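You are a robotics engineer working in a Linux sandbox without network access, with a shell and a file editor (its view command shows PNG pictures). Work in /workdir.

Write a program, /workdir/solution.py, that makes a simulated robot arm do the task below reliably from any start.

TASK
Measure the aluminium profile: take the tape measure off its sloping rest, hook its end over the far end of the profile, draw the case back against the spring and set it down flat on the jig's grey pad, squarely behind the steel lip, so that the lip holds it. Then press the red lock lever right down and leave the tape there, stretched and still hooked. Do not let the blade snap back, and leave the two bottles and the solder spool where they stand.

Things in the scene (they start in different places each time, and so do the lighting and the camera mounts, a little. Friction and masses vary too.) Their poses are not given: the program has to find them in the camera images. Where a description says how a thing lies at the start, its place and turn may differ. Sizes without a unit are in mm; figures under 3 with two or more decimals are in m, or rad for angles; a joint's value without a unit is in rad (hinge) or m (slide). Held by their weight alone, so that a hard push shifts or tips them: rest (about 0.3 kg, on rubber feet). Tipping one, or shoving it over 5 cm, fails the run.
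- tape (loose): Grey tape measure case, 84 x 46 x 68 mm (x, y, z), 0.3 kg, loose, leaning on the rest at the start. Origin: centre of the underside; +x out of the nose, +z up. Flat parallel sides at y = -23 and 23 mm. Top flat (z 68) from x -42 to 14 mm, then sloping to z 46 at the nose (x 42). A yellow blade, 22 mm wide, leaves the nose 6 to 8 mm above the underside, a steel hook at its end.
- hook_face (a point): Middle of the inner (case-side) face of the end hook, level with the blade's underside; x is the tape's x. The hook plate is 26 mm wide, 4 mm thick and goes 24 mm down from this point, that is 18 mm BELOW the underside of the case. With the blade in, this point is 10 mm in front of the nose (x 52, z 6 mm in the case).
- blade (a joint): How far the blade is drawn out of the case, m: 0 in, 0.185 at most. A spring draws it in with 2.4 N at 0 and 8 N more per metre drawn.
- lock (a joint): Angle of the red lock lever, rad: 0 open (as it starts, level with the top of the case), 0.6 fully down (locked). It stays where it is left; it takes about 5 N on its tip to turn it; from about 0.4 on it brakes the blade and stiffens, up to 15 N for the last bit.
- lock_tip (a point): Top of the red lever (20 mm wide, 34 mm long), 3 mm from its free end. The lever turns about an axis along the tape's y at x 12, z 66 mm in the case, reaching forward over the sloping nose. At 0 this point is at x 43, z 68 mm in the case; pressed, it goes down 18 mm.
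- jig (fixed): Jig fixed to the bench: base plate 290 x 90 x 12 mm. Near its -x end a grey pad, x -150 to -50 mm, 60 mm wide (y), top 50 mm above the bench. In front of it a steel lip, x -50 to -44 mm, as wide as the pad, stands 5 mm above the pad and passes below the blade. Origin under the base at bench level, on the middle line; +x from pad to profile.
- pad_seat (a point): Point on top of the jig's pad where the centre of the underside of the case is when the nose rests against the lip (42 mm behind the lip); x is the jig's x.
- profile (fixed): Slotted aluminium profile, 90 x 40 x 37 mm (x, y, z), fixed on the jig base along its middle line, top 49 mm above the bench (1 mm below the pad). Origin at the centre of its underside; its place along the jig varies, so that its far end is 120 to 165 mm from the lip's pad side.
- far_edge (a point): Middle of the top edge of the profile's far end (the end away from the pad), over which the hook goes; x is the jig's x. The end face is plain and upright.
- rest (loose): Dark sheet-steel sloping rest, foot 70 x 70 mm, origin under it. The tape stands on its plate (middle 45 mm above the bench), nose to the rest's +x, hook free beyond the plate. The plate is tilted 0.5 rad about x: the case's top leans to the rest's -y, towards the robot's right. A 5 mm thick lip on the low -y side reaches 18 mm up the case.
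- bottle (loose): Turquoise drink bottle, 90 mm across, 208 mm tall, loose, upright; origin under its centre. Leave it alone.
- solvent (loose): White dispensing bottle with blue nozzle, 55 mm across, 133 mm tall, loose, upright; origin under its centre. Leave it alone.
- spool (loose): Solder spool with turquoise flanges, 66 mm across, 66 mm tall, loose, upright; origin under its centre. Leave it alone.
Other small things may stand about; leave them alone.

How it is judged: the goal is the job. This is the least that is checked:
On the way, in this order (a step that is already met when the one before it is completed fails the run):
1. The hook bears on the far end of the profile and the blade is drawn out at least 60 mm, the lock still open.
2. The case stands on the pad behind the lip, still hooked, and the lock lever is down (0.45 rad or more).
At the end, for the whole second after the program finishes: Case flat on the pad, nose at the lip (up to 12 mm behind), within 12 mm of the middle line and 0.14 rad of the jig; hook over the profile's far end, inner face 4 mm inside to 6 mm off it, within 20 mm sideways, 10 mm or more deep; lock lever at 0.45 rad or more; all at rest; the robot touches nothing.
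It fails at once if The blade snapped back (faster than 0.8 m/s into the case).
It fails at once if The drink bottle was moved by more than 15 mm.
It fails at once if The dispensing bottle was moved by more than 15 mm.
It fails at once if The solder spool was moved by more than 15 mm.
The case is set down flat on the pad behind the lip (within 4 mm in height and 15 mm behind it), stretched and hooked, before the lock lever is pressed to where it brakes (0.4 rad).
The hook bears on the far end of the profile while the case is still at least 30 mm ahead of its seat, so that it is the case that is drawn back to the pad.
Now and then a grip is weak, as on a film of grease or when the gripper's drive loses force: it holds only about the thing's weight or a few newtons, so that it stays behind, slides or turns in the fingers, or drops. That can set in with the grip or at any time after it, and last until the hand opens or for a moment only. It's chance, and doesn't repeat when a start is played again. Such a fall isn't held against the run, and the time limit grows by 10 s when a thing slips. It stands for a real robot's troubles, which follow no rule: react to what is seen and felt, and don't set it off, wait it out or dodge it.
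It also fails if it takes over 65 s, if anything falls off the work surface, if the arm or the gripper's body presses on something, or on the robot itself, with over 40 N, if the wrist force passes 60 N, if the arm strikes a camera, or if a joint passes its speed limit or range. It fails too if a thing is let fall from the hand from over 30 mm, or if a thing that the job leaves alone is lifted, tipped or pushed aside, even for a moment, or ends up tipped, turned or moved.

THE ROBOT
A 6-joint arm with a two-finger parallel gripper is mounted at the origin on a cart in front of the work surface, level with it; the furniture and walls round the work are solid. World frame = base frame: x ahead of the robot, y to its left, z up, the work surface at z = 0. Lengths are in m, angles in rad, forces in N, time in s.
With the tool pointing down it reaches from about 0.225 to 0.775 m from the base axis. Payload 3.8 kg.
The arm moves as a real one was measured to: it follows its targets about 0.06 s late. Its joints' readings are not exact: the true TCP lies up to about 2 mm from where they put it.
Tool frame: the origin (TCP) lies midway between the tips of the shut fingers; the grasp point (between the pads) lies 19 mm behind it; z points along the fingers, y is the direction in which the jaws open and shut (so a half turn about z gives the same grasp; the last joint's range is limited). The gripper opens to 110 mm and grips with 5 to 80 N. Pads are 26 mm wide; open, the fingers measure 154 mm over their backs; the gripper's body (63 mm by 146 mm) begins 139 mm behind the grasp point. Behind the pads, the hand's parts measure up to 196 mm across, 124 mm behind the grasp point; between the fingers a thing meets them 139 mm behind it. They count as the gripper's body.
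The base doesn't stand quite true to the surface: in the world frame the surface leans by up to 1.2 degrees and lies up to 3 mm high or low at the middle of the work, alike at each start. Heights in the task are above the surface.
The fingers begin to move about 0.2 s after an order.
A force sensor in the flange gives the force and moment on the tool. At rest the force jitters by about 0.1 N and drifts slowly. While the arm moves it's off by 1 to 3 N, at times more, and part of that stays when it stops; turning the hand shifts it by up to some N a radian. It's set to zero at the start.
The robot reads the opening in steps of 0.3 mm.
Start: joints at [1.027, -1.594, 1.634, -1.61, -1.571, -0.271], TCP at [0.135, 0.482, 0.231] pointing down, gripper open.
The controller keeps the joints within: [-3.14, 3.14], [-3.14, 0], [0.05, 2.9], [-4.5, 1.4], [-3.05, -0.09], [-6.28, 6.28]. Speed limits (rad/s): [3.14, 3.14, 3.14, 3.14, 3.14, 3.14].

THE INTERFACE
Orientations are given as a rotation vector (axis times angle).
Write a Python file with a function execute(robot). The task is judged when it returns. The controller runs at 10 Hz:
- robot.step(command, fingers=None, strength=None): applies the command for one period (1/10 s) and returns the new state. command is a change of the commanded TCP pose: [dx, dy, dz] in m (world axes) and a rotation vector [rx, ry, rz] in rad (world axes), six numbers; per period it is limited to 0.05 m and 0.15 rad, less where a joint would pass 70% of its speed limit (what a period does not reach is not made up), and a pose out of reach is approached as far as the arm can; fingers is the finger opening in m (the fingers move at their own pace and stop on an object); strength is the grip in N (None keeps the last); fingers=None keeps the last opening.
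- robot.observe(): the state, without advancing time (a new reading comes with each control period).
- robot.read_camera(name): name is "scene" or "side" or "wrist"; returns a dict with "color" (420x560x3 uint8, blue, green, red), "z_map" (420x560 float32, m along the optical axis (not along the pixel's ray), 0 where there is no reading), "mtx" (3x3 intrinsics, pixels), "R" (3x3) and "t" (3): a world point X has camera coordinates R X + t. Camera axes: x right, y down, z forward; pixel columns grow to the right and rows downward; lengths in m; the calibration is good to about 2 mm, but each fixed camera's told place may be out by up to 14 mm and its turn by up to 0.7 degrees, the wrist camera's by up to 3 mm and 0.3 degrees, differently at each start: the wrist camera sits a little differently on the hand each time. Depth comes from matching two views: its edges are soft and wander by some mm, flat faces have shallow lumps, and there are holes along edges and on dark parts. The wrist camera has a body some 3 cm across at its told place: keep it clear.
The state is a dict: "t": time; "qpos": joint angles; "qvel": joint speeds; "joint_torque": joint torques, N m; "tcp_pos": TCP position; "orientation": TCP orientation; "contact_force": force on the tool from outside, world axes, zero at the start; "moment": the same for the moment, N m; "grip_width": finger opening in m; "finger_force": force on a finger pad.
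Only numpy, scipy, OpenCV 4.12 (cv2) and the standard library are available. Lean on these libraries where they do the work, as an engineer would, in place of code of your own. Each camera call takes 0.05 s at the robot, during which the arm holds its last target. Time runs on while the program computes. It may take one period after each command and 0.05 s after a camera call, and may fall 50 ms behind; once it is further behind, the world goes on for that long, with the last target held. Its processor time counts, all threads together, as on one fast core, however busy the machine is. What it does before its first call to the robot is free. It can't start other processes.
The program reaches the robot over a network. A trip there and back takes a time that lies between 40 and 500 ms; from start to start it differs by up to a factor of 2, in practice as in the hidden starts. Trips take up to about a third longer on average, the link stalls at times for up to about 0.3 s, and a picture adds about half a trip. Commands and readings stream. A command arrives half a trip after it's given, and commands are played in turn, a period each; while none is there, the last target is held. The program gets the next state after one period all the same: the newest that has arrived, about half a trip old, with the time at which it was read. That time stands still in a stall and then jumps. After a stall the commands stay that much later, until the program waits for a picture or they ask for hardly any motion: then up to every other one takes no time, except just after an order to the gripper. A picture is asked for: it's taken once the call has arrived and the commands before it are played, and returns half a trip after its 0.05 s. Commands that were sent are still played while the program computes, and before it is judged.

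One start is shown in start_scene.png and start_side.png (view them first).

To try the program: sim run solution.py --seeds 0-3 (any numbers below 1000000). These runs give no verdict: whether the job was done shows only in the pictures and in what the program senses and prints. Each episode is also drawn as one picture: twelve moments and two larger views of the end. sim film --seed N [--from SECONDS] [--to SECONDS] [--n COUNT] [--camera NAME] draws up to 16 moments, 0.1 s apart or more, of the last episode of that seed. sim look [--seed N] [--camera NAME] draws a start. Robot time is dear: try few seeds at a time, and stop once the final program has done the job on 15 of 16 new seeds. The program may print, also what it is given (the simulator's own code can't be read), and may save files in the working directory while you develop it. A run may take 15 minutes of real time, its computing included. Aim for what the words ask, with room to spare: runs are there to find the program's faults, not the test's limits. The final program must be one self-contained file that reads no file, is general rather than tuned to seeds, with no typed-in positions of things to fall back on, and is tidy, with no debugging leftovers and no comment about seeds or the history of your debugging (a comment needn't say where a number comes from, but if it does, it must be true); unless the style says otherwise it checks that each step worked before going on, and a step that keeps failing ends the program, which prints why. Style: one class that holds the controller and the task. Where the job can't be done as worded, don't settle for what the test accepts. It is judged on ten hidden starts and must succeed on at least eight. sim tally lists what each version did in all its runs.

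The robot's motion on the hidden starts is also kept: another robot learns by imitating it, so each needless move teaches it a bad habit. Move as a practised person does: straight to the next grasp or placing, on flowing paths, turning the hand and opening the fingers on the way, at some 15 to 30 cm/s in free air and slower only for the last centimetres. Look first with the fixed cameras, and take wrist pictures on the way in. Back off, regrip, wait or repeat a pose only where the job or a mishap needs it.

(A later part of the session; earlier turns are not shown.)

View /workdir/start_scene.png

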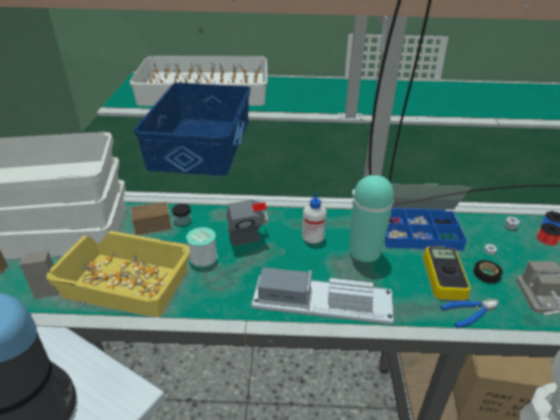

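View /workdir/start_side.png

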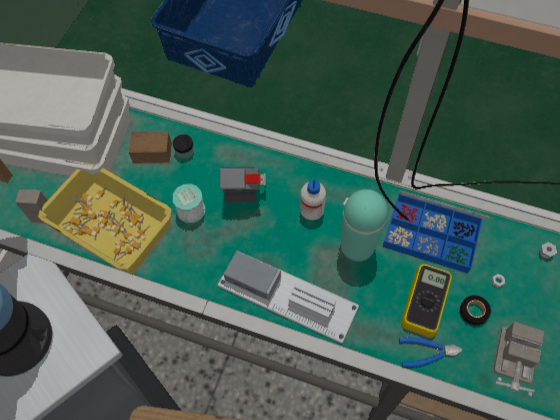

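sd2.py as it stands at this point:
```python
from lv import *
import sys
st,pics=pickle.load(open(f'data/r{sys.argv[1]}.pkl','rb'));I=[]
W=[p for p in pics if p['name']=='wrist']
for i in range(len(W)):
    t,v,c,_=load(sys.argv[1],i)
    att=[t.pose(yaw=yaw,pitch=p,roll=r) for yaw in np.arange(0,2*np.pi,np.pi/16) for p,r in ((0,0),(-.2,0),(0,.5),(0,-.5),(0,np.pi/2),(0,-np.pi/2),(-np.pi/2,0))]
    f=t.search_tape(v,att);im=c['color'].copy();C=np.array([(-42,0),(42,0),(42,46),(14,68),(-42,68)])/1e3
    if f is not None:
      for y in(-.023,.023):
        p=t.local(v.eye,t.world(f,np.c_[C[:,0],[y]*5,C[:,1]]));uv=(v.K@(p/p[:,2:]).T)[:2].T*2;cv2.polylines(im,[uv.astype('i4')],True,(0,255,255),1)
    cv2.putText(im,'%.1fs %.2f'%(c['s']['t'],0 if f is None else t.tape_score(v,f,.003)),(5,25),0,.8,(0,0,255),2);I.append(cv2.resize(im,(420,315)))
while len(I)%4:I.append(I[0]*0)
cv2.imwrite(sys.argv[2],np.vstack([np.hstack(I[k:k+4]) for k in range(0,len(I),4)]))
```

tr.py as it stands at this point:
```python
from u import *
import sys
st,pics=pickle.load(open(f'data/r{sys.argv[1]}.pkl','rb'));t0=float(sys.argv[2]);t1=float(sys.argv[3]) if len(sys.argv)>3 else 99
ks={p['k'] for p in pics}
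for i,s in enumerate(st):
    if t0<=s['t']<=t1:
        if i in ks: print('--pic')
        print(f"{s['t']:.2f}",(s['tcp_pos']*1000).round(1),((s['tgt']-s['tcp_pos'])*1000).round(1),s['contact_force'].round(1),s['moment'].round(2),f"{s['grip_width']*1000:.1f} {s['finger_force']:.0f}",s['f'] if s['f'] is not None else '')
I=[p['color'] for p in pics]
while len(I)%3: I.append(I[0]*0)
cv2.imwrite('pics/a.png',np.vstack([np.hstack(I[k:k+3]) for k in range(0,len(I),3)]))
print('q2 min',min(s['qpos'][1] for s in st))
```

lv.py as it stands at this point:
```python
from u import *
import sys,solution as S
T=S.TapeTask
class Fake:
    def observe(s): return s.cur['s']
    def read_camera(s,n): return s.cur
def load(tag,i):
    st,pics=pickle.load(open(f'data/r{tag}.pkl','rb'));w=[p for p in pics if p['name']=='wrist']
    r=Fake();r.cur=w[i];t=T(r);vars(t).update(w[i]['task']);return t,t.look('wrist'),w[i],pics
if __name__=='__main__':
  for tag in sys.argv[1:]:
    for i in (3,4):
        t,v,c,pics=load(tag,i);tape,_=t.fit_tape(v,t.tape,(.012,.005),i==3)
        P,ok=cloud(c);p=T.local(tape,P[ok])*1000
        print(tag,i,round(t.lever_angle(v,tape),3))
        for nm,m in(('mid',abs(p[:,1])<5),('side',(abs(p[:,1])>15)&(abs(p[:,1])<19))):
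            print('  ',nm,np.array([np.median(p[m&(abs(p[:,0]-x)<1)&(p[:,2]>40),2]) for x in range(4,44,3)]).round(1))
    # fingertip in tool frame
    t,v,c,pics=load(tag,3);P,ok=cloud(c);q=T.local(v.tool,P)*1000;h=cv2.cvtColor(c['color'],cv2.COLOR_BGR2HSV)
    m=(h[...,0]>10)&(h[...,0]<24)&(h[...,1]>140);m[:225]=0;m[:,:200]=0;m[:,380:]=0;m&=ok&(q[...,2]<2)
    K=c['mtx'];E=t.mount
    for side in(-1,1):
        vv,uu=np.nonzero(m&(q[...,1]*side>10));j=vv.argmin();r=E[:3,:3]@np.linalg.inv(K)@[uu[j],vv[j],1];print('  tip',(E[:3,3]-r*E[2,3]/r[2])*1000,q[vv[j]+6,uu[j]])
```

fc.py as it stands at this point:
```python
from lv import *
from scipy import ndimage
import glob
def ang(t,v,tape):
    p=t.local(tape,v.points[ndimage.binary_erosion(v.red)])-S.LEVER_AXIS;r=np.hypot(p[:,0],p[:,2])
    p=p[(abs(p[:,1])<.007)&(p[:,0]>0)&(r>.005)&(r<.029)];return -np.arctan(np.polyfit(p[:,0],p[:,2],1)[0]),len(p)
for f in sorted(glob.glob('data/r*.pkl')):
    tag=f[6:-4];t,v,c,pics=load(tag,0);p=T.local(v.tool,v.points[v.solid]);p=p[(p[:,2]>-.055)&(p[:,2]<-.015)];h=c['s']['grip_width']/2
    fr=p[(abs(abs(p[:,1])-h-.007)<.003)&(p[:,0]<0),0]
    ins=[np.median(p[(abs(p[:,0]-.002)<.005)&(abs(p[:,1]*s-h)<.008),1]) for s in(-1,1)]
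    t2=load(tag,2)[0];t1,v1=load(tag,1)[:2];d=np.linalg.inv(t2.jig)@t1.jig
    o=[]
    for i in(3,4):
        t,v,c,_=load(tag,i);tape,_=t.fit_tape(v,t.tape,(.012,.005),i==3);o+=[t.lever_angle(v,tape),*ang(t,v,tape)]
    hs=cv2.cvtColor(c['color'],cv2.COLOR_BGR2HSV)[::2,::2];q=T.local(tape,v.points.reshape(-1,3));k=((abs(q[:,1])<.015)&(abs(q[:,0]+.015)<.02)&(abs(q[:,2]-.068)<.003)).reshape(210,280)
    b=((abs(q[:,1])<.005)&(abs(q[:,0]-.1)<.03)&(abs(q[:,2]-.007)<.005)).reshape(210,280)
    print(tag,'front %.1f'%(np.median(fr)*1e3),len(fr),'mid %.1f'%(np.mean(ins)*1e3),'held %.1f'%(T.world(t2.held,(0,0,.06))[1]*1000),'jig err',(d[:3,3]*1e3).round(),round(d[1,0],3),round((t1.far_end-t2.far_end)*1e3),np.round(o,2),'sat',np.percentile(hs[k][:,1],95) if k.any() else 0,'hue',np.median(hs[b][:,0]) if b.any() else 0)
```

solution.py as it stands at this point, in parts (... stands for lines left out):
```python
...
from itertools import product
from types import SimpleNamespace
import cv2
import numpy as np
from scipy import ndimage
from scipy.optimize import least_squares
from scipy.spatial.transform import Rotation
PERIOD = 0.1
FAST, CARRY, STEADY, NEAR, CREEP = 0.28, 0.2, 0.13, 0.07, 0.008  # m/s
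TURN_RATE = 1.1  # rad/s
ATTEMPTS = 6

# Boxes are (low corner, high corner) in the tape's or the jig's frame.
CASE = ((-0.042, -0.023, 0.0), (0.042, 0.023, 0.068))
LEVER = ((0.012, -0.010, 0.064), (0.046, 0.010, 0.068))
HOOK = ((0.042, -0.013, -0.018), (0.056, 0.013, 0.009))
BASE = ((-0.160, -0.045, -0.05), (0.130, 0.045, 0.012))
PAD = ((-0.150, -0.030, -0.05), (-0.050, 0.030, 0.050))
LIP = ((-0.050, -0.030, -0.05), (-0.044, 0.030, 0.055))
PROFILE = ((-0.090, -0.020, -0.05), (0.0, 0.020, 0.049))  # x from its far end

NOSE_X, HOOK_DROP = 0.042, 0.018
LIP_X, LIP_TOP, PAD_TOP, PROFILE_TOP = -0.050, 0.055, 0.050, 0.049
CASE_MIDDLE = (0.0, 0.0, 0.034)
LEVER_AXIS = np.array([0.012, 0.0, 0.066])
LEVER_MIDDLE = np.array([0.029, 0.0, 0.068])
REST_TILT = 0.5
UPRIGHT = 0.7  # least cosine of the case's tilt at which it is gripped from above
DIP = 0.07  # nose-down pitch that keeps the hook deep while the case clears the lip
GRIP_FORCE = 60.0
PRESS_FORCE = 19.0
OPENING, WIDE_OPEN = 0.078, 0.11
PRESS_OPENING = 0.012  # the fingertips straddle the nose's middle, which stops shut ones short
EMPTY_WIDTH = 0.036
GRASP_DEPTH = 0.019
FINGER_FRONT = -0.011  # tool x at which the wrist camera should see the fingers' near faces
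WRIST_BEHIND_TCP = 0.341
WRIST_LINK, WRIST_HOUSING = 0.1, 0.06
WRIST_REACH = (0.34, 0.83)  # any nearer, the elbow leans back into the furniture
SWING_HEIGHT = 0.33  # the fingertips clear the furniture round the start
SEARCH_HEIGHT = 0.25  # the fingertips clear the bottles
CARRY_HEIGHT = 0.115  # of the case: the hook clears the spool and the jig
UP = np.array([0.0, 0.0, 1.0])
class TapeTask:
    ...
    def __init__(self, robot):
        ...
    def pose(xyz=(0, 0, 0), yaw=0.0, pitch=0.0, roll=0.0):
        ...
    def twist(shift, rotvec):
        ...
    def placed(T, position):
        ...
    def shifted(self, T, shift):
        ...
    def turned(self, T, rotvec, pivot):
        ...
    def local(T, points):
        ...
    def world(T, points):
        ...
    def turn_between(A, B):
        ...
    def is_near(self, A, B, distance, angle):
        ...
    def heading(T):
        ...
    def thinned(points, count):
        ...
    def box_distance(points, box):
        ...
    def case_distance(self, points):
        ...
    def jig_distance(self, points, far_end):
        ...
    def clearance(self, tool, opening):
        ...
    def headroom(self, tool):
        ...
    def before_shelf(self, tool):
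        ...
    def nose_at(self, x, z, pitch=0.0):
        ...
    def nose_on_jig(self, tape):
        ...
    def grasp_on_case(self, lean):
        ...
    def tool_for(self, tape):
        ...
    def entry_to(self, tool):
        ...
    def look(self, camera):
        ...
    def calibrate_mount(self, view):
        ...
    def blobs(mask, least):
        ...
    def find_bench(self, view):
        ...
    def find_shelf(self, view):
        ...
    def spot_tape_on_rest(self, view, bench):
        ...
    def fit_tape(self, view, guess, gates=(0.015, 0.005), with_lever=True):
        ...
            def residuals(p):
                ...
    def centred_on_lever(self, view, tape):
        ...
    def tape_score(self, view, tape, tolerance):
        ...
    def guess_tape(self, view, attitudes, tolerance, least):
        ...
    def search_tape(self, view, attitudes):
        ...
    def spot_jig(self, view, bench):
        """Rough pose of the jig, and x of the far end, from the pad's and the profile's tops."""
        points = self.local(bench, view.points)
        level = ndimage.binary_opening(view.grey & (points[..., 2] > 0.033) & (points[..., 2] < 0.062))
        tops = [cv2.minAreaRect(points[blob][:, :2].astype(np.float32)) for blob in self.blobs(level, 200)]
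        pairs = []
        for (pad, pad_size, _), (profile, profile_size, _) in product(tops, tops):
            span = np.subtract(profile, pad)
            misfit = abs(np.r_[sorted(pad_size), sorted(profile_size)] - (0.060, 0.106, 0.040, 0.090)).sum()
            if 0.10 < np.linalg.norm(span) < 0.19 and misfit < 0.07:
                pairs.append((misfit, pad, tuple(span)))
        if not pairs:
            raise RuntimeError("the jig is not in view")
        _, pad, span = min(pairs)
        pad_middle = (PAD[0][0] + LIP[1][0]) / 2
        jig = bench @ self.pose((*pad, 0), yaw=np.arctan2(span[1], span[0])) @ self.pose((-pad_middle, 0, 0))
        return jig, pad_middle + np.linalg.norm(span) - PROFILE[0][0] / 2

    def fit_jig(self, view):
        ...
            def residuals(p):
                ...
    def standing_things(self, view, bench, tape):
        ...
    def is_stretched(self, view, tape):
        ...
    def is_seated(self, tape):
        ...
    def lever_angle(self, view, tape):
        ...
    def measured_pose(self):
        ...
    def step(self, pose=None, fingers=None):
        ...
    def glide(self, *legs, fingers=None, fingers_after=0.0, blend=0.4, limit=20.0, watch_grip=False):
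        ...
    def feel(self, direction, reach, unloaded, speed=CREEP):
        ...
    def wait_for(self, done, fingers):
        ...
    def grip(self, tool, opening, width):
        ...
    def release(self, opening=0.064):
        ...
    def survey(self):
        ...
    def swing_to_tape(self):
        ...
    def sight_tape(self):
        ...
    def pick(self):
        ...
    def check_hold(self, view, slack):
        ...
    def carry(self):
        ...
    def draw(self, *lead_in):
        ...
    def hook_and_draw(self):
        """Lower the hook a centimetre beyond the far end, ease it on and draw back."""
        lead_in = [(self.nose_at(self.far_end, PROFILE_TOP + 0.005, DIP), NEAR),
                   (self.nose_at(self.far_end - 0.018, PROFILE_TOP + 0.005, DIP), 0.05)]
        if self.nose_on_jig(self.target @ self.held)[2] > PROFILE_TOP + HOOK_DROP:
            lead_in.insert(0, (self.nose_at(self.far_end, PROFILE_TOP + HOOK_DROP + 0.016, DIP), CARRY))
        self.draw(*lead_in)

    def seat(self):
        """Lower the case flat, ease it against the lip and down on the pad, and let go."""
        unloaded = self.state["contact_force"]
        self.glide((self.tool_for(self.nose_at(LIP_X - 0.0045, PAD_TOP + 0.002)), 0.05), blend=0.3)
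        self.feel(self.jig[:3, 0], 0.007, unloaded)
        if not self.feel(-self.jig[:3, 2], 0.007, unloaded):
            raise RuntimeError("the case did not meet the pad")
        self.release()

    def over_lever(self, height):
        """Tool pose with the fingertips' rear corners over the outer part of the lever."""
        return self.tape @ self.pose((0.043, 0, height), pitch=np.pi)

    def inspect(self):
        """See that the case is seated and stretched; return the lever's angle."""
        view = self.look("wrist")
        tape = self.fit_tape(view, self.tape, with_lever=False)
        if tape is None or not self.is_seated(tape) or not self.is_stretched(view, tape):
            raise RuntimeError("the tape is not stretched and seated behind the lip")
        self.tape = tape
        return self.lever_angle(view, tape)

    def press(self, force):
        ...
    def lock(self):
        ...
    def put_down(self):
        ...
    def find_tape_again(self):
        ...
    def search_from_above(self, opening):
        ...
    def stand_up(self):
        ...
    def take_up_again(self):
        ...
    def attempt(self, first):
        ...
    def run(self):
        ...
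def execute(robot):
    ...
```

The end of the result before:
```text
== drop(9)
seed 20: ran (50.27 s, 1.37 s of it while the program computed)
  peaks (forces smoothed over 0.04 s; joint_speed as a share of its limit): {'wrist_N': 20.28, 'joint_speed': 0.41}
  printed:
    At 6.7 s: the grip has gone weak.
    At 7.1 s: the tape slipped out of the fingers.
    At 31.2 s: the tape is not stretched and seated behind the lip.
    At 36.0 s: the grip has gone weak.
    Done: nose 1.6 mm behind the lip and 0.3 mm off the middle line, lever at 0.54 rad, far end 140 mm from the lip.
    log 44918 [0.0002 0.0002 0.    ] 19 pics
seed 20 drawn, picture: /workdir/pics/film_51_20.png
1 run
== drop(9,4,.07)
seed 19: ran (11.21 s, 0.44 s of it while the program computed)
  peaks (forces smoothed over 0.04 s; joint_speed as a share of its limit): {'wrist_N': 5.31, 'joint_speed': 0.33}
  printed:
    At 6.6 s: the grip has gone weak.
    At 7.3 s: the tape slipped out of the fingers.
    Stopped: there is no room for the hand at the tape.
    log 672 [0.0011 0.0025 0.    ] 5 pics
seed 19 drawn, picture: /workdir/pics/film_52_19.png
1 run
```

```bash
cd /workdir; python3 sd2.py 44918 pics/c.png; python3 sd2.py 672 pics/b.png; python3 -c "
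import cv2,numpy as np
cv2.imwrite('pics/a.png',np.vstack([cv2.imread('pics/c.png'),cv2.imread('pics/b.png')]))"; cp pics/a.png pics/d.png; python3 tr.py 44918 27.5 37 | cut -c1-120; python3 -c "
from lv import *
for i in range(6,19):
    t,v,c,_=load('44918',i);a=t.fit_tape(v,t.tape if t.held is None else v.tool@t.held,with_lever=False)
    if a is not None: print(i,c['s']['t'],t.held is not None,t.nose_on_jig(a),t.turn_between(t.jig,a)@t.jig[:3,:3],t.is_stretched(v,a))
"
```

View /workdir/pics/d.png

```text
27.50 [ 555.3 -245.9   83.4] [-0.5  1.7  0.5] [ 4.7 -8.7 -6. ] [-2.47 -0.96 -0.2 ] 44.1 60 
27.60 [ 550.5 -234.    84.8] [-0.6  1.8  0.5] [ 4.5 -8.1 -6.1] [-2.43 -0.95 -0.19] 44.1 60 
27.70 [ 545.7 -222.    86.2] [-0.6  1.8  0.4] [ 5.1 -9.  -5.2] [-2.47 -0.96 -0.2 ] 44.1 60 
27.80 [ 540.8 -210.    87.5] [-0.6  1.8  0.4] [ 5.3 -8.9 -6.1] [-2.5  -0.97 -0.2 ] 44.1 60 
27.90 [ 536.  -198.    88.5] [-0.6  1.8  0.4] [ 5.2 -8.7 -5.6] [-2.54 -0.94 -0.2 ] 44.1 60 
28.00 [ 531.1 -186.1   89.2] [-0.6  1.9  0.3] [ 5.4 -9.6 -5.3] [-2.65 -0.83 -0.21] 44.1 60 
28.10 [ 526.3 -174.    89.7] [-0.6  1.9  0.2] [ 6.  -9.8 -5.2] [-2.68 -0.93 -0.21] 43.8 60 
28.20 [ 521.5 -162.1   90.1] [-0.7  2.   0.2] [ 5.5 -9.2 -4.9] [-2.56 -0.93 -0.21] 43.8 60 
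28.30 [ 517.5 -152.    90.5] [-0.6  1.8  0.2] [ 4.5 -7.6 -5.4] [-2.36 -0.84 -0.23] 43.8 60 
28.40 [ 515.3 -146.6   90.8] [-0.3  1.1  0.1] [ 4.9 -8.  -4.8] [-2.46 -0.84 -0.23] 43.8 60 
--pic
28.62 [ 514.8 -145.3   90.7] [-0.1  0.5  0.2] [ 5.2 -9.  -5.1] [-2.64 -1.   -0.2 ] 43.8 60 
28.73 [ 514.8 -145.4   90.3] [-0.1  0.6  0.4] [ 5.  -9.5 -3.8] [-2.65 -0.95 -0.21] 43.8 60 
28.82 [ 514.9 -145.6   88. ] [-0.1  0.6  0.1] [ 4.7 -8.9 -4.4] [-2.6  -0.92 -0.22] 43.8 60 
28.93 [ 515.2 -145.9   83.9] [-0.1  0.6 -0.4] [ 5.  -8.3 -5.3] [-2.51 -0.93 -0.21] 43.8 60 
29.02 [ 515.6 -146.    80.5] [-0.2  0.3 -0.9] [ 3.3 -6.2 10. ] [-0.74  0.07 -0.17] 43.8 60 
29.12 [ 516.  -146.    79.6] [-0.5  0.3 -1.1] [ 3.  -5.4 14.1] [-0.22  0.35 -0.17] 43.8 60 
29.23 [ 516.  -146.1   79.6] [-0.6  0.4 -1. ] [ 3.1 -5.6 13.9] [-0.16  0.35 -0.2 ] 43.8 60 
29.32 [ 516.3 -146.7   79.6] [-0.5  0.2 -1. ] [ 3.3 -5.5 14.4] [-0.14  0.34 -0.24] 43.8 60 
29.43 [ 516.4 -146.7   79.5] [-0.7  0.4 -1. ] [ 3.  -5.3 15. ] [-0.09  0.35 -0.2 ] 43.8 60 
29.52 [ 516.4 -146.6   79.1] [-0.7  0.3 -1.4] [ 2.9 -4.7 16.8] [ 0.27  0.41 -0.2 ] 43.8 60 
29.62 [ 516.3 -146.8   79.6] [-0.6  0.5 -0.4] [ 5.6 -8.4  0.7] [-1.91 -1.06 -0.24] 43.8 60 0.064
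29.73 [ 516.2 -146.8   79.6] [-0.5  0.6 -0.4] [ 6.2 -8.2  2.1] [-1.79 -1.14 -0.25] 43.8 60 0.064
29.82 [ 516.  -146.6   79.5] [-0.3  0.3 -0.3] [ 3.6 -5.5 -0.5] [-0.85 -0.33 -0.15] 50.7 0 0.064
29.93 [ 515.7 -146.3   79.2] [ 0.  0. -0.] [ 3.6 -5.7 -0.9] [-0.9  -0.31 -0.14] 62.5 0 
30.02 [ 515.6 -146.2   80. ] [ 0.1 -0.1 -0.1] [ 3.6 -5.7 -2.4] [-0.96 -0.34 -0.14] 63.8 0 
30.12 [ 515.5 -146.2   85.7] [ 0.2 -0.1  0.7] [ 3.8 -5.7 -2.8] [-0.97 -0.33 -0.15] 64.1 0 
30.13 [ 515.5 -146.2   86.4] [ 0.2 -0.1 12.3] [ 3.9 -5.4 -2.8] [-0.97 -0.32 -0.15] 64.1 0 
30.32 [ 515.9 -146.4   99. ] [-0.2  0.1 12.7] [ 3.7 -5.6 -1.6] [-0.88 -0.28 -0.15] 64.1 0 
30.42 [ 515.3 -146.   101.6] [ 0.8 -1.3 22.1] [ 3.5 -5.7 -3.3] [-1.   -0.28 -0.13] 64.1 0 
30.52 [ 515.8 -146.6  115.1] [ 3.  -7.7 15.3] [ 3.8 -6.1 -1.3] [-0.89 -0.3  -0.15] 64.1 0 
30.62 [ 517.2 -149.9  125.6] [  6.1 -16.    7.4] [ 3.6 -4.8 -0.8] [-0.83 -0.28 -0.14] 64.1 0 
30.73 [ 520.3 -158.3  131. ] [  7.5 -19.6   4.3] [ 2.9 -6.  -0.5] [-0.71 -0.23 -0.13] 64.1 0 
30.82 [ 524.7 -169.7  133.5] [  7.5 -19.4   3.9] [ 4.1 -5.3 -0.8] [-0.54 -0.16 -0.13] 64.1 0 
30.93 [ 529.1 -181.3  135.8] [  5.2 -13.6   2.7] [ 3.1 -5.7 -1.3] [-0.36 -0.1  -0.12] 64.1 0 
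--pic
31.31 [ 534.5 -195.5  138.6] [ 0. -0. -0.] [ 3.1 -5.4 -0.2] [-0.13 -0.01 -0.12] 64.1 0 0.078
--pic
31.53 [ 534.5 -195.5  138.6] [ 0. -0. -0.] [ 3.1 -5.5 -0.2] [-0.15 -0.01 -0.12] 74.2 0 0.078
31.63 [ 534.3 -195.1  139.2] [ 0.2 -0.2 -0.2] [ 3.7 -5.8 -1.4] [-0.24 -0.04 -0.13] 77.4 0 0.078
31.73 [ 533.2 -192.7  144. ] [ 0.3 -0.3 -0.2] [ 3.8 -6.2 -2.8] [-0.33 -0.06 -0.14] 78.0 0 0.078
31.83 [ 530.7 -186.7  156.2] [0.1 0.1 0.4] [ 4.  -6.4 -1.4] [-0.22 -0.04 -0.13] 78.0 0 0.078
31.93 [ 527.7 -178.8  172.7] [-0.3  0.7  1.2] [ 3.5 -5.8  0.1] [-0.16 -0.05 -0.14] 78.0 0 0.078
32.03 [ 524.2 -170.5  189.4] [-0.4  1.   2.1] [ 3.9 -5.1 -0.7] [-0.1  -0.   -0.14] 78.0 0 0.078
32.13 [ 520.6 -161.8  207.2] [-0.5  1.   2. ] [ 3.4 -5.6 -0. ] [-0.08 -0.01 -0.13] 78.0 0 0.078
32.23 [ 517.1 -153.2  224.7] [-0.5  1.1  2.1] [ 3.5 -6.1  0.1] [-0.    0.02 -0.12] 78.0 0 0.078
32.33 [ 514.1 -145.8  239.7] [-0.6  1.   1.8] [ 4.4 -4.8  1.2] [ 0.13  0.06 -0.13] 78.0 0 0.078
32.43 [ 512.4 -141.8  248.1] [-0.4  0.5  0.7] [ 2.8 -4.8  1.3] [ 0.09  0.05 -0.13] 78.0 0 0.078
--pic
32.77 [ 511.8 -140.7  250. ] [-0.  0. -0.] [ 3.6 -5.6 -0.4] [-0.05 -0.03 -0.13] 78.0 0 
32.88 [ 512.1 -141.2  250. ] [-0.1  0.1 -0. ] [ 3.1 -4.2 -0.4] [ 0.15  0.07 -0.12] 78.0 0 
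32.98 [ 514.2 -145.7  250. ] [ 0.1 -0.4 -0. ] [ 2.1 -2.6 -1.8] [ 0.35  0.15 -0.12] 78.0 0 
33.08 [ 519.8 -157.6  250.2] [ 0.6 -1.6 -0.2] [ 2.1 -3.4 -0.1] [ 0.17  0.08 -0.1 ] 78.0 0 
33.18 [ 527.8 -174.7  250.2] [ 0.9 -2.2 -0.2] [ 3.3 -5.5  1. ] [-0.08 -0.02 -0.11] 78.0 0 
33.28 [ 535.9 -192.2  249.2] [ 0.9 -2.2  0. ] [ 3.8 -5.8  2. ] [-0.34 -0.15 -0.1 ] 78.0 0 
33.38 [ 541.8 -205.1  243.4] [ 0.6 -1.5 -0.6] [ 3.9 -8.1  2.1] [-0.48 -0.2  -0.11] 78.0 0 
33.48 [ 544.2 -210.3  231.7] [ 0.2 -0.4 -1.7] [ 3.8 -6.1 -0.3] [-0.26 -0.13 -0.12] 78.0 0 
33.58 [ 544.4 -210.9  222.4] [ 0.1  0.  -1. ] [ 3.6 -6.  -1.5] [-0.09 -0.08 -0.13] 78.0 0 
--pic
34.06 [ 544.5 -210.9  219.8] [-0. -0.  0.] [ 3.6 -6.1  0.5] [-0.08 -0.05 -0.14] 78.0 0 0.078
34.11 [ 544.5 -210.8  219.6] [-0.  -0.  -0.3] [ 3.6 -6.2  0.6] [-0.07 -0.04 -0.14] 78.0 0 0.078
34.11 [ 544.5 -210.8  219.6] [-0.2  0.4 -5.7] [ 3.6 -6.2  0.6] [-0.07 -0.04 -0.14] 78.0 0 0.078
34.36 [ 544.2 -210.4  213.8] [ -0.5   0.9 -14.4] [ 3.4 -5.6  0.4] [-0.05 -0.03 -0.12] 78.0 0 0.078
34.46 [ 544.7 -210.7  208.8] [ -1.6   2.6 -28.8] [ 3.9 -6.6  1.4] [-0.14 -0.1  -0.12] 78.0 0 0.078
34.56 [ 543.9 -209.3  192.2] [ -1.6   2.7 -32.1] [ 3.9 -6.3  0.8] [-0.01 -0.04 -0.12] 78.0 0 0.078
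34.66 [ 542.9 -207.7  172.3] [ -1.1   1.9 -30.6] [ 2.4 -6.2  1.4] [ 0.09  0.01 -0.11] 78.0 0 0.078
34.76 [ 542.2 -206.3  153. ] [ -0.2   0.2 -26.5] [ 3.4 -5.6  0.6] [ 0.2   0.07 -0.12] 78.0 0 0.078
34.86 [ 541.8 -205.6  135.8] [  0.7  -1.4 -22.5] [ 3.1 -5.3  0.9] [ 0.27  0.1  -0.12] 78.0 0 0.078
34.96 [ 542.1 -206.2  121.3] [  1.   -1.9 -20.9] [ 3.1 -5.8  0.6] [ 0.27  0.12 -0.1 ] 78.0 0 0.078
35.06 [ 542.7 -207.4  108.3] [  0.8  -1.6 -18.9] [ 3.6 -5.3  1.1] [ 0.24  0.1  -0.13] 78.0 0 0.078
35.16 [ 543.2 -208.5   96.1] [  0.6  -1.1 -12.3] [ 3.1 -6.2  1.4] [ 0.24  0.11 -0.11] 78.0 0 0.078
35.26 [ 543.5 -209.1   87.1] [ 0.4 -0.5 -4.2] [ 3.3 -6.1  0.1] [ 0.25  0.12 -0.11] 78.0 0 0.0
35.30 [ 543.6 -209.4   84.8] [ 0.2 -0.2 -2. ] [ 3.5 -5.4  0.3] [ 0.23  0.07 -0.11] 78.0 0 0.0
35.30 [ 543.6 -209.4   84.8] [ 0.2 -0.2 -2. ] [ 3.5 -5.4  0.3] [ 0.23  0.07 -0.11] 78.0 0 0.0
35.56 [ 543.9 -209.6   82.8] [ 0. -0.  0.] [ 3.2 -5.4  0.7] [ 0.25  0.11 -0.12] 78.0 0 0.0
35.66 [ 543.9 -209.6   82.9] [ 0. -0.  0.] [ 3.4 -5.3  0.7] [ 0.24  0.11 -0.12] 55.0 0 0.0
35.76 [ 543.9 -209.6   82.9] [-0. -0. -0.] [ 3.4 -5.2  0.6] [ 0.31  0.09 -0.1 ] 43.8 60 0.0
35.86 [ 543.9 -209.6   82.9] [-0. -0. -0.] [ 3.2 -5.3  0.8] [ 0.34  0.12 -0.11] 43.5 60 
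35.96 [ 543.9 -209.6   82.9] [-0.  -0.   0.3] [ 3.3 -5.2  0.9] [ 0.31  0.14 -0.13] 44.6 29 
--pic
36.41 [ 543.6 -209.2   86.5] [ 0.1 -0.1  0.2] [ 3.9 -5.4 -1.6] [ 0.28  0.07 -0.11] 44.6 29 0.078
36.51 [ 543.6 -209.2   86.5] [ 0.1 -0.1  0.2] [ 3.9 -5.4 -1.2] [ 0.29  0.07 -0.09] 44.6 29 0.078
36.61 [ 543.6 -209.3   86.6] [ 0.1 -0.   0.1] [ 3.8 -5.3  0.4] [ 0.23  0.11 -0.12] 53.7 0 0.078
36.71 [ 543.7 -209.3   86.7] [0. 0. 0.] [ 3.5 -5.4  0.3] [ 0.25  0.12 -0.11] 74.5 0 0.078
--pic
36.95 [ 543.7 -209.3   86.7] [-0.  0.  0.] [ 3.6 -5.3  0.5] [ 0.22  0.12 -0.12] 78.0 0 0.078
q2 min -1.64364
6 25.5 True [-0.0573  0.0006  0.1138] [ 0.0061  0.0121 -0.0103] False
7 28.525 True [-0.0566 -0.0004  0.0606] [-0.0007  0.0702 -0.0112] True
8 31.2083 False [-0.0303  0.0026  0.0874] [ 0.0078 -0.7116  0.0327] False
9 31.4333 False [-0.0335  0.0008  0.0838] [ 0.0142 -0.6088 -0.0053] False
10 32.5583 False [-0.0292 -0.001   0.0865] [-0.0076 -0.6868 -0.0456] False
11 33.7167 False [-0.0304  0.0006  0.0856] [-0.0129 -0.653  -0.0201] False
12 36.2417 True [0.0122 0.0021 0.0649] [ 0.0072 -0.144  -0.0051] False
13 36.85 False [0.0122 0.0011 0.0648] [ 0.0001 -0.1447 -0.0414] False
14 38.9833 True [-0.078   0.001   0.1147] [0.0057 0.0022 0.0208] False
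15 42.1833 True [-0.0562 -0.0008  0.0612] [-0.0058  0.0596 -0.0222] True
16 45.45 False [-0.0512 -0.0002  0.0496] [-0.0083  0.0071 -0.0052] True
17 48.8833 False [-0.0516  0.0003  0.0493] [ 0.0051  0.0114 -0.0071] True
Traceback (most recent call last):
  File "<string>", line 4, in <module>
    t,v,c,_=load('44918',i);a=t.fit_tape(v,t.tape if t.held is None else v.tool@t.held,with_lever=False)
            ~~~~^^^^^^^^^^^
  File "/workdir/lv.py", line 9, in load
    r=Fake();r.cur=w[i];t=T(r);vars(t).update(w[i]['task']);return t,t.look('wrist'),w[i],pics
                   ~^^^
IndexError: list index out of range
```

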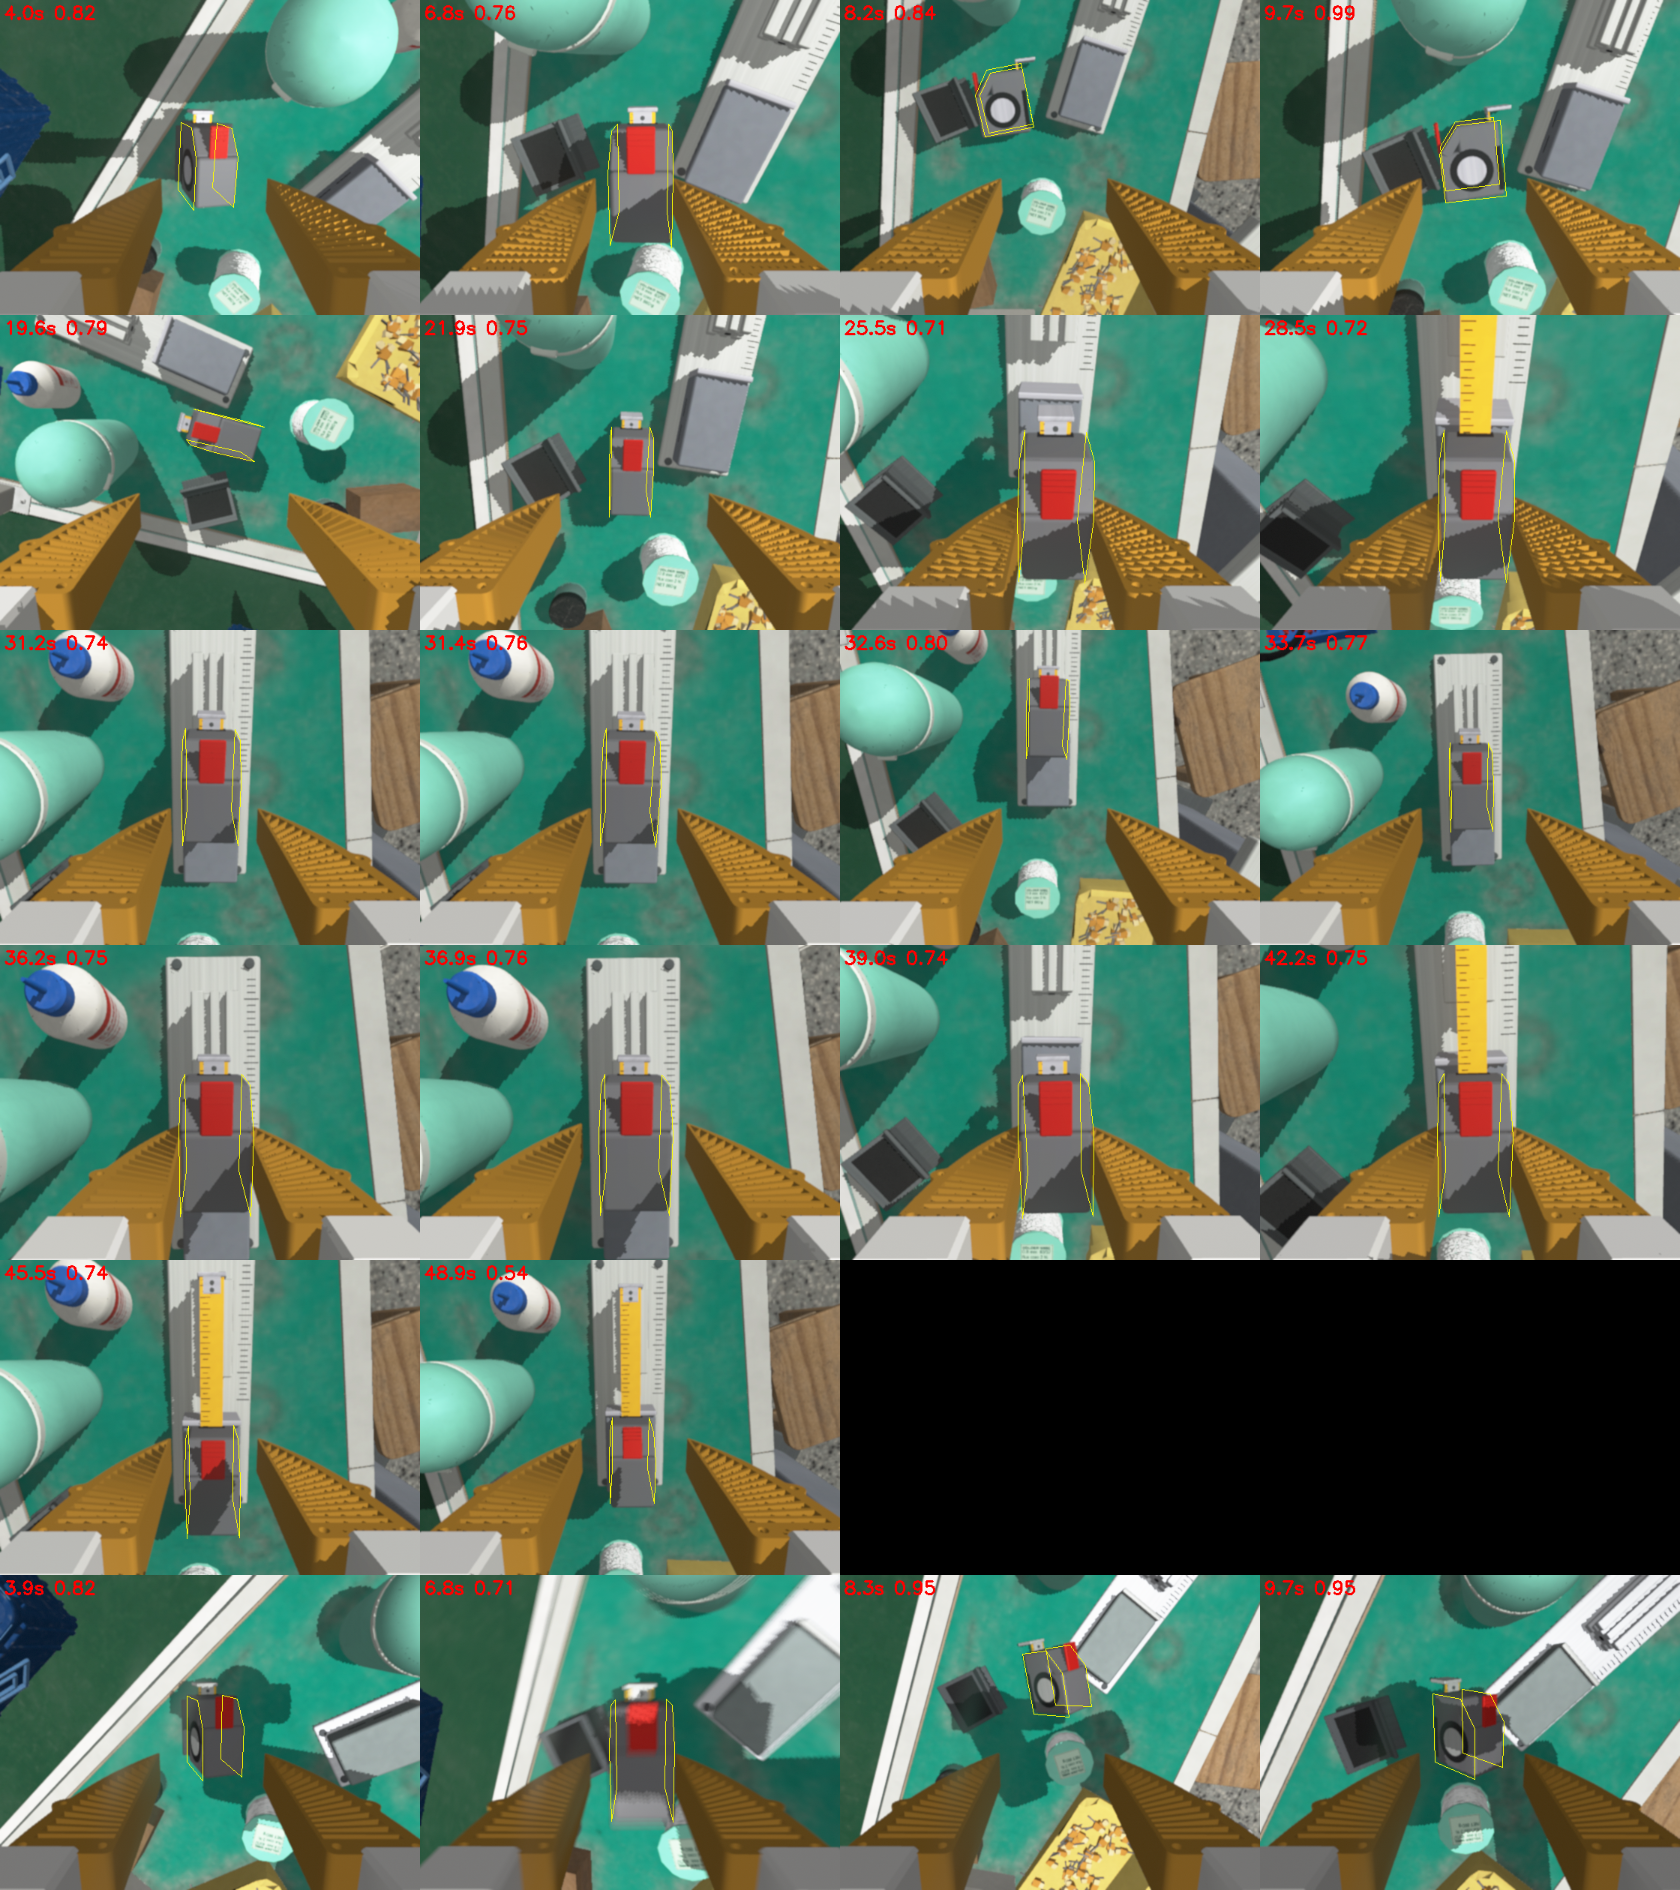

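```bash
cd /workdir; cat > jb.py <<'E'
from lv import *
ref=load('44918',17)[0]
for i in(6,7,14,15,16):
    t,v,c,_=load('44918',i);print(i,'prior',T.local(ref.jig,t.jig[:3,3])*1e3,t.far_end)
    try: t.fit_jig(v);print('   fit',T.local(ref.jig,t.jig[:3,3])*1e3,t.far_end,t.turn_between(ref.jig,t.jig)@ref.jig[:3,:3])
    except Exception as e: print(e)
    p=T.local(ref.jig,v.points[v.solid])*1e3;m=(abs(p[:,1])>24)&(abs(p[:,1])<28)&(p[:,2]<60)
    print('   ',[(x,round(float(np.median(p[m&(abs(p[:,0]-x)<1),2])),1)) for x in range(-64,-36,2) if (m&(abs(p[:,0]-x)<1)).any()])
    if t.held is not None:
        a=t.fit_tape(v,v.tool@t.held);print('    nose',ref.nose_on_jig(a)*1e3,'cam-vs-target',(v.tool[:3,3]-t.target[:3,3])*1e3)
E
python3 jb.py
```

```text
6 prior [ 4.0781 -0.2609  6.7445] 0.08567000383184899
   fit [5.6379 0.4695 0.1736] 0.08779092438132244 [-0.0006 -0.0002  0.009 ]
    [(-64, 49.3), (-62, 50.2), (-60, 50.2), (-58, 50.0), (-56, 50.3), (-54, 50.1), (-52, 50.7), (-50, 52.8), (-48, 55.1), (-46, 54.6), (-44, 33.5), (-42, 11.8), (-40, 12.0), (-38, 11.6)]
    nose [-53.695   -2.2793 120.9706] cam-vs-target [ 0.5096  0.2309 -0.7742]
7 prior [5.6379 0.4695 0.1736] 0.08779092438132244
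   fit [ 5.6821 -0.4983  0.3584] 0.08346552487144371 [-0.0001 -0.     -0.0063]
    [(-64, 50.5), (-62, 49.8), (-60, 50.3), (-58, 49.6), (-56, 50.2), (-54, 49.9), (-52, 50.6), (-50, 52.4), (-48, 54.2), (-46, 55.1), (-44, 36.5), (-42, 12.1), (-40, 11.8), (-38, 11.7)]
    nose [-50.7119  -0.5715  61.3874] cam-vs-target [ 0.2447 -1.1561 -0.2512]
14 prior [5.6379 0.4695 0.1736] 0.08779092438132244
   fit [0. 0. 0.] 0.09041865761563281 [0. 0. 0.]
    [(-64, 49.8), (-62, 49.5), (-60, 50.1), (-58, 50.0), (-56, 49.7), (-54, 49.8), (-52, 49.6), (-50, 53.8), (-48, 55.3), (-46, 53.6), (-42, 12.5), (-40, 11.0), (-38, 11.8)]
    nose [-72.301    1.0116 115.072 ] cam-vs-target [ 0.0742 -0.8024 -0.3638]
15 prior [0. 0. 0.] 0.09041865761563281
   fit [-0.2047  0.2555  0.3638] 0.08973437301411781 [0.0001 0.0001 0.0106]
    [(-64, 48.1), (-62, 48.1), (-60, 49.8), (-58, 50.0), (-56, 50.8), (-54, 50.3), (-52, 50.2), (-50, 51.2), (-48, 54.5), (-46, 55.1), (-44, 25.0), (-42, 12.5), (-40, 12.3), (-38, 12.0)]
    nose [-56.1957  -1.1635  61.4458] cam-vs-target [ 0.1913 -1.0182 -0.0769]
16 prior [0. 0. 0.] 0.09041865761563281
   fit [-0.1888  0.0903  0.4784] 0.08979626358785377 [-0.0003 -0.0006  0.0024]
    [(-60, 50.4), (-58, 50.6), (-56, 49.6), (-54, 50.6), (-52, 50.4), (-50, 53.1), (-48, 54.9), (-46, 55.1), (-44, 31.6), (-42, 11.5), (-40, 11.6), (-38, 12.4)]
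```

```bash
cd /workdir; python3 - <<'E'
s=open('solution.py').read()
def rep(a,b):
    global s
    assert s.count(a)==1,(s.count(a),a)
    s=s.replace(a,b)
rep("PAD = ((-0.150, -0.030, -0.05), (-0.050, 0.030, 0.050))","PAD = ((-0.150, -0.030, -0.05), (-0.044, 0.030, 0.050))  # runs on under the lip: no inner face to fit to")
rep("pad_middle = (PAD[0][0] + LIP[1][0]) / 2","pad_middle = (PAD[0][0] + PAD[1][0]) / 2")
i=s.index("    def seat(self)");j=s.index("    def over_lever")
s=s[:i]+'''    def seat(self):
        """Lower the case flat, ease it against the lip and down on the pad, and let go."""
        ahead, up = self.jig[:3, 0], self.jig[:3, 2]
        unloaded = self.state["contact_force"]
        for gap in (0.005, 0.011):
            self.glide((self.tool_for(self.nose_at(LIP_X - gap, PAD_TOP + 0.002)), 0.05), blend=0.3, limit=35.0)
            if (self.state["contact_force"] - unloaded) @ up < 5.0:
                self.feel(ahead, gap + 0.003, unloaded)
                break
            self.glide((self.shifted(self.target, 0.007 * up), NEAR),  # it has come down on the lip
                       (self.tool_for(self.nose_at(LIP_X - 0.011, LIP_TOP + 0.004)), NEAR), blend=0.2, limit=45.0)
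        touched = self.feel(-up, 0.012, unloaded)
        if not touched or self.nose_on_jig(self.target @ self.held)[2] > PAD_TOP + 0.003:
            raise RuntimeError("the case did not come down flat on the pad")
        self.release()

'''+s[j:]
open('solution.py','w').write(s)
E
cat > jt.py <<'E'
from lv import *
import glob,time
rng=np.random.default_rng(0)
for f in sorted(glob.glob('data/r*.pkl')):
    tag=f[6:-4];st,pics=pickle.load(open(f,'rb'));W=[p for p in pics if p['name']=='wrist']
    for i,w in enumerate(W):
        k=w['task']
        if k['held'] is None or not(.105<T.world(T.twist(w['s']['tcp_pos'],w['s']['orientation']),k['held'][:3,3])[2]<.135) or i+1>=len(W) or np.allclose(W[i+1]['task']['jig'],k['jig']): continue
        t,v,c,_=load(tag,i);J,F=t.jig,t.far_end;t.fit_jig(v);J0,F0=t.jig,t.far_end;e=[];t0=time.process_time()
        for n in range(12):
            t.jig=J0@T.pose((*rng.uniform(-.016,.016,2),0),yaw=rng.uniform(-.05,.05));t.far_end=F0+rng.uniform(-.007,.007)
            try: t.fit_jig(v);e.append([*(T.local(J0,T.world(t.jig,(-.05,0,.05)))-(-.05,0,.05)),T.local(J0,T.world(t.jig,(t.far_end,0,.05)))[0]-F0])
            except RuntimeError: e.append([.099]*4)
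        p=T.local(J0,v.points[v.solid])*1e3;m=(abs(p[:,1])<27)&(p[:,2]>53)&(p[:,2]<58)&(abs(p[:,0]+47)<12)
        print(tag,i,'prior',(T.local(J0,J[:3,3])*1e3).round(),'spread',(abs(np.array(e)).max(0)*1e3).round(1),'lip x %.1f'%np.median(p[m,0]),'%.3f s'%((time.process_time()-t0)/12))
E
OMP_NUM_THREADS=1 python3 jt.py
```

```text
24016 1 prior [ 1. -3.  5.] spread [1.3 1.3 0.  0.4] lip x -48.2 0.070 s
24319 1 prior [ 0. -2.  7.] spread [0.3 0.5 0.  0. ] lip x -48.9 0.065 s
24319 5 prior [-1.  0.  0.] spread [3.3 0.8 0.1 0.3] lip x -49.5 0.071 s
25645 5 prior [7. 2. 6.] spread [0.1 0.4 0.  0.4] lip x -46.8 0.083 s
26331 1 prior [5. 2. 7.] spread [0.8 0.6 0.  0.4] lip x -47.2 0.075 s
3417 1 prior [-4. -2.  2.] spread [0.3 0.5 0.  0.6] lip x -47.6 0.075 s
39103 1 prior [1. 2. 4.] spread [0.9 0.6 0.  0.2] lip x -48.7 0.050 s
44918 6 prior [ 4. -0.  7.] spread [0.1 0.6 0.  0.3] lip x -46.2 0.042 s
44918 14 prior [5. 0. 0.] spread [0.6 0.4 0.  0.4] lip x -48.0 0.051 s
5101 1 prior [-1.  0.  3.] spread [0.4 0.4 0.  0.1] lip x -48.4 0.074 s
68651 1 prior [-0. -5.  4.] spread [2.4 0.6 0.  0.2] lip x -47.3 0.065 s
71750 1 prior [-1.  1.  0.] spread [2.6 0.4 0.  0.4] lip x -46.1 0.063 s
71750 5 prior [-1. -0.  0.] spread [0.2 0.6 0.  0.2] lip x -48.6 0.071 s
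75676 1 prior [ 1. -1.  3.] spread [0.5 0.3 0.  0.2] lip x -47.3 0.066 s
81508 1 prior [4. 1. 4.] spread [1.7 0.6 0.  0.1] lip x -48.7 0.066 s
92862 1 prior [ 1. -1.  5.] spread [1.9 0.6 0.  0.1] lip x -48.7 0.065 s
94907 1 prior [ 1. -5.  9.] spread [0.7 0.4 0.1 0.4] lip x -48.7 0.082 s
95466 1 prior [3. 2. 2.] spread [1.3 0.7 0.  0.3] lip x -48.2 0.074 s
98626 1 prior [1. 1. 5.] spread [1.5 0.4 0.  0.4] lip x -48.5 0.075 s
98654 1 prior [ 3. -1.  6.] spread [0.8 0.3 0.  0.5] lip x -47.9 0.078 s
```

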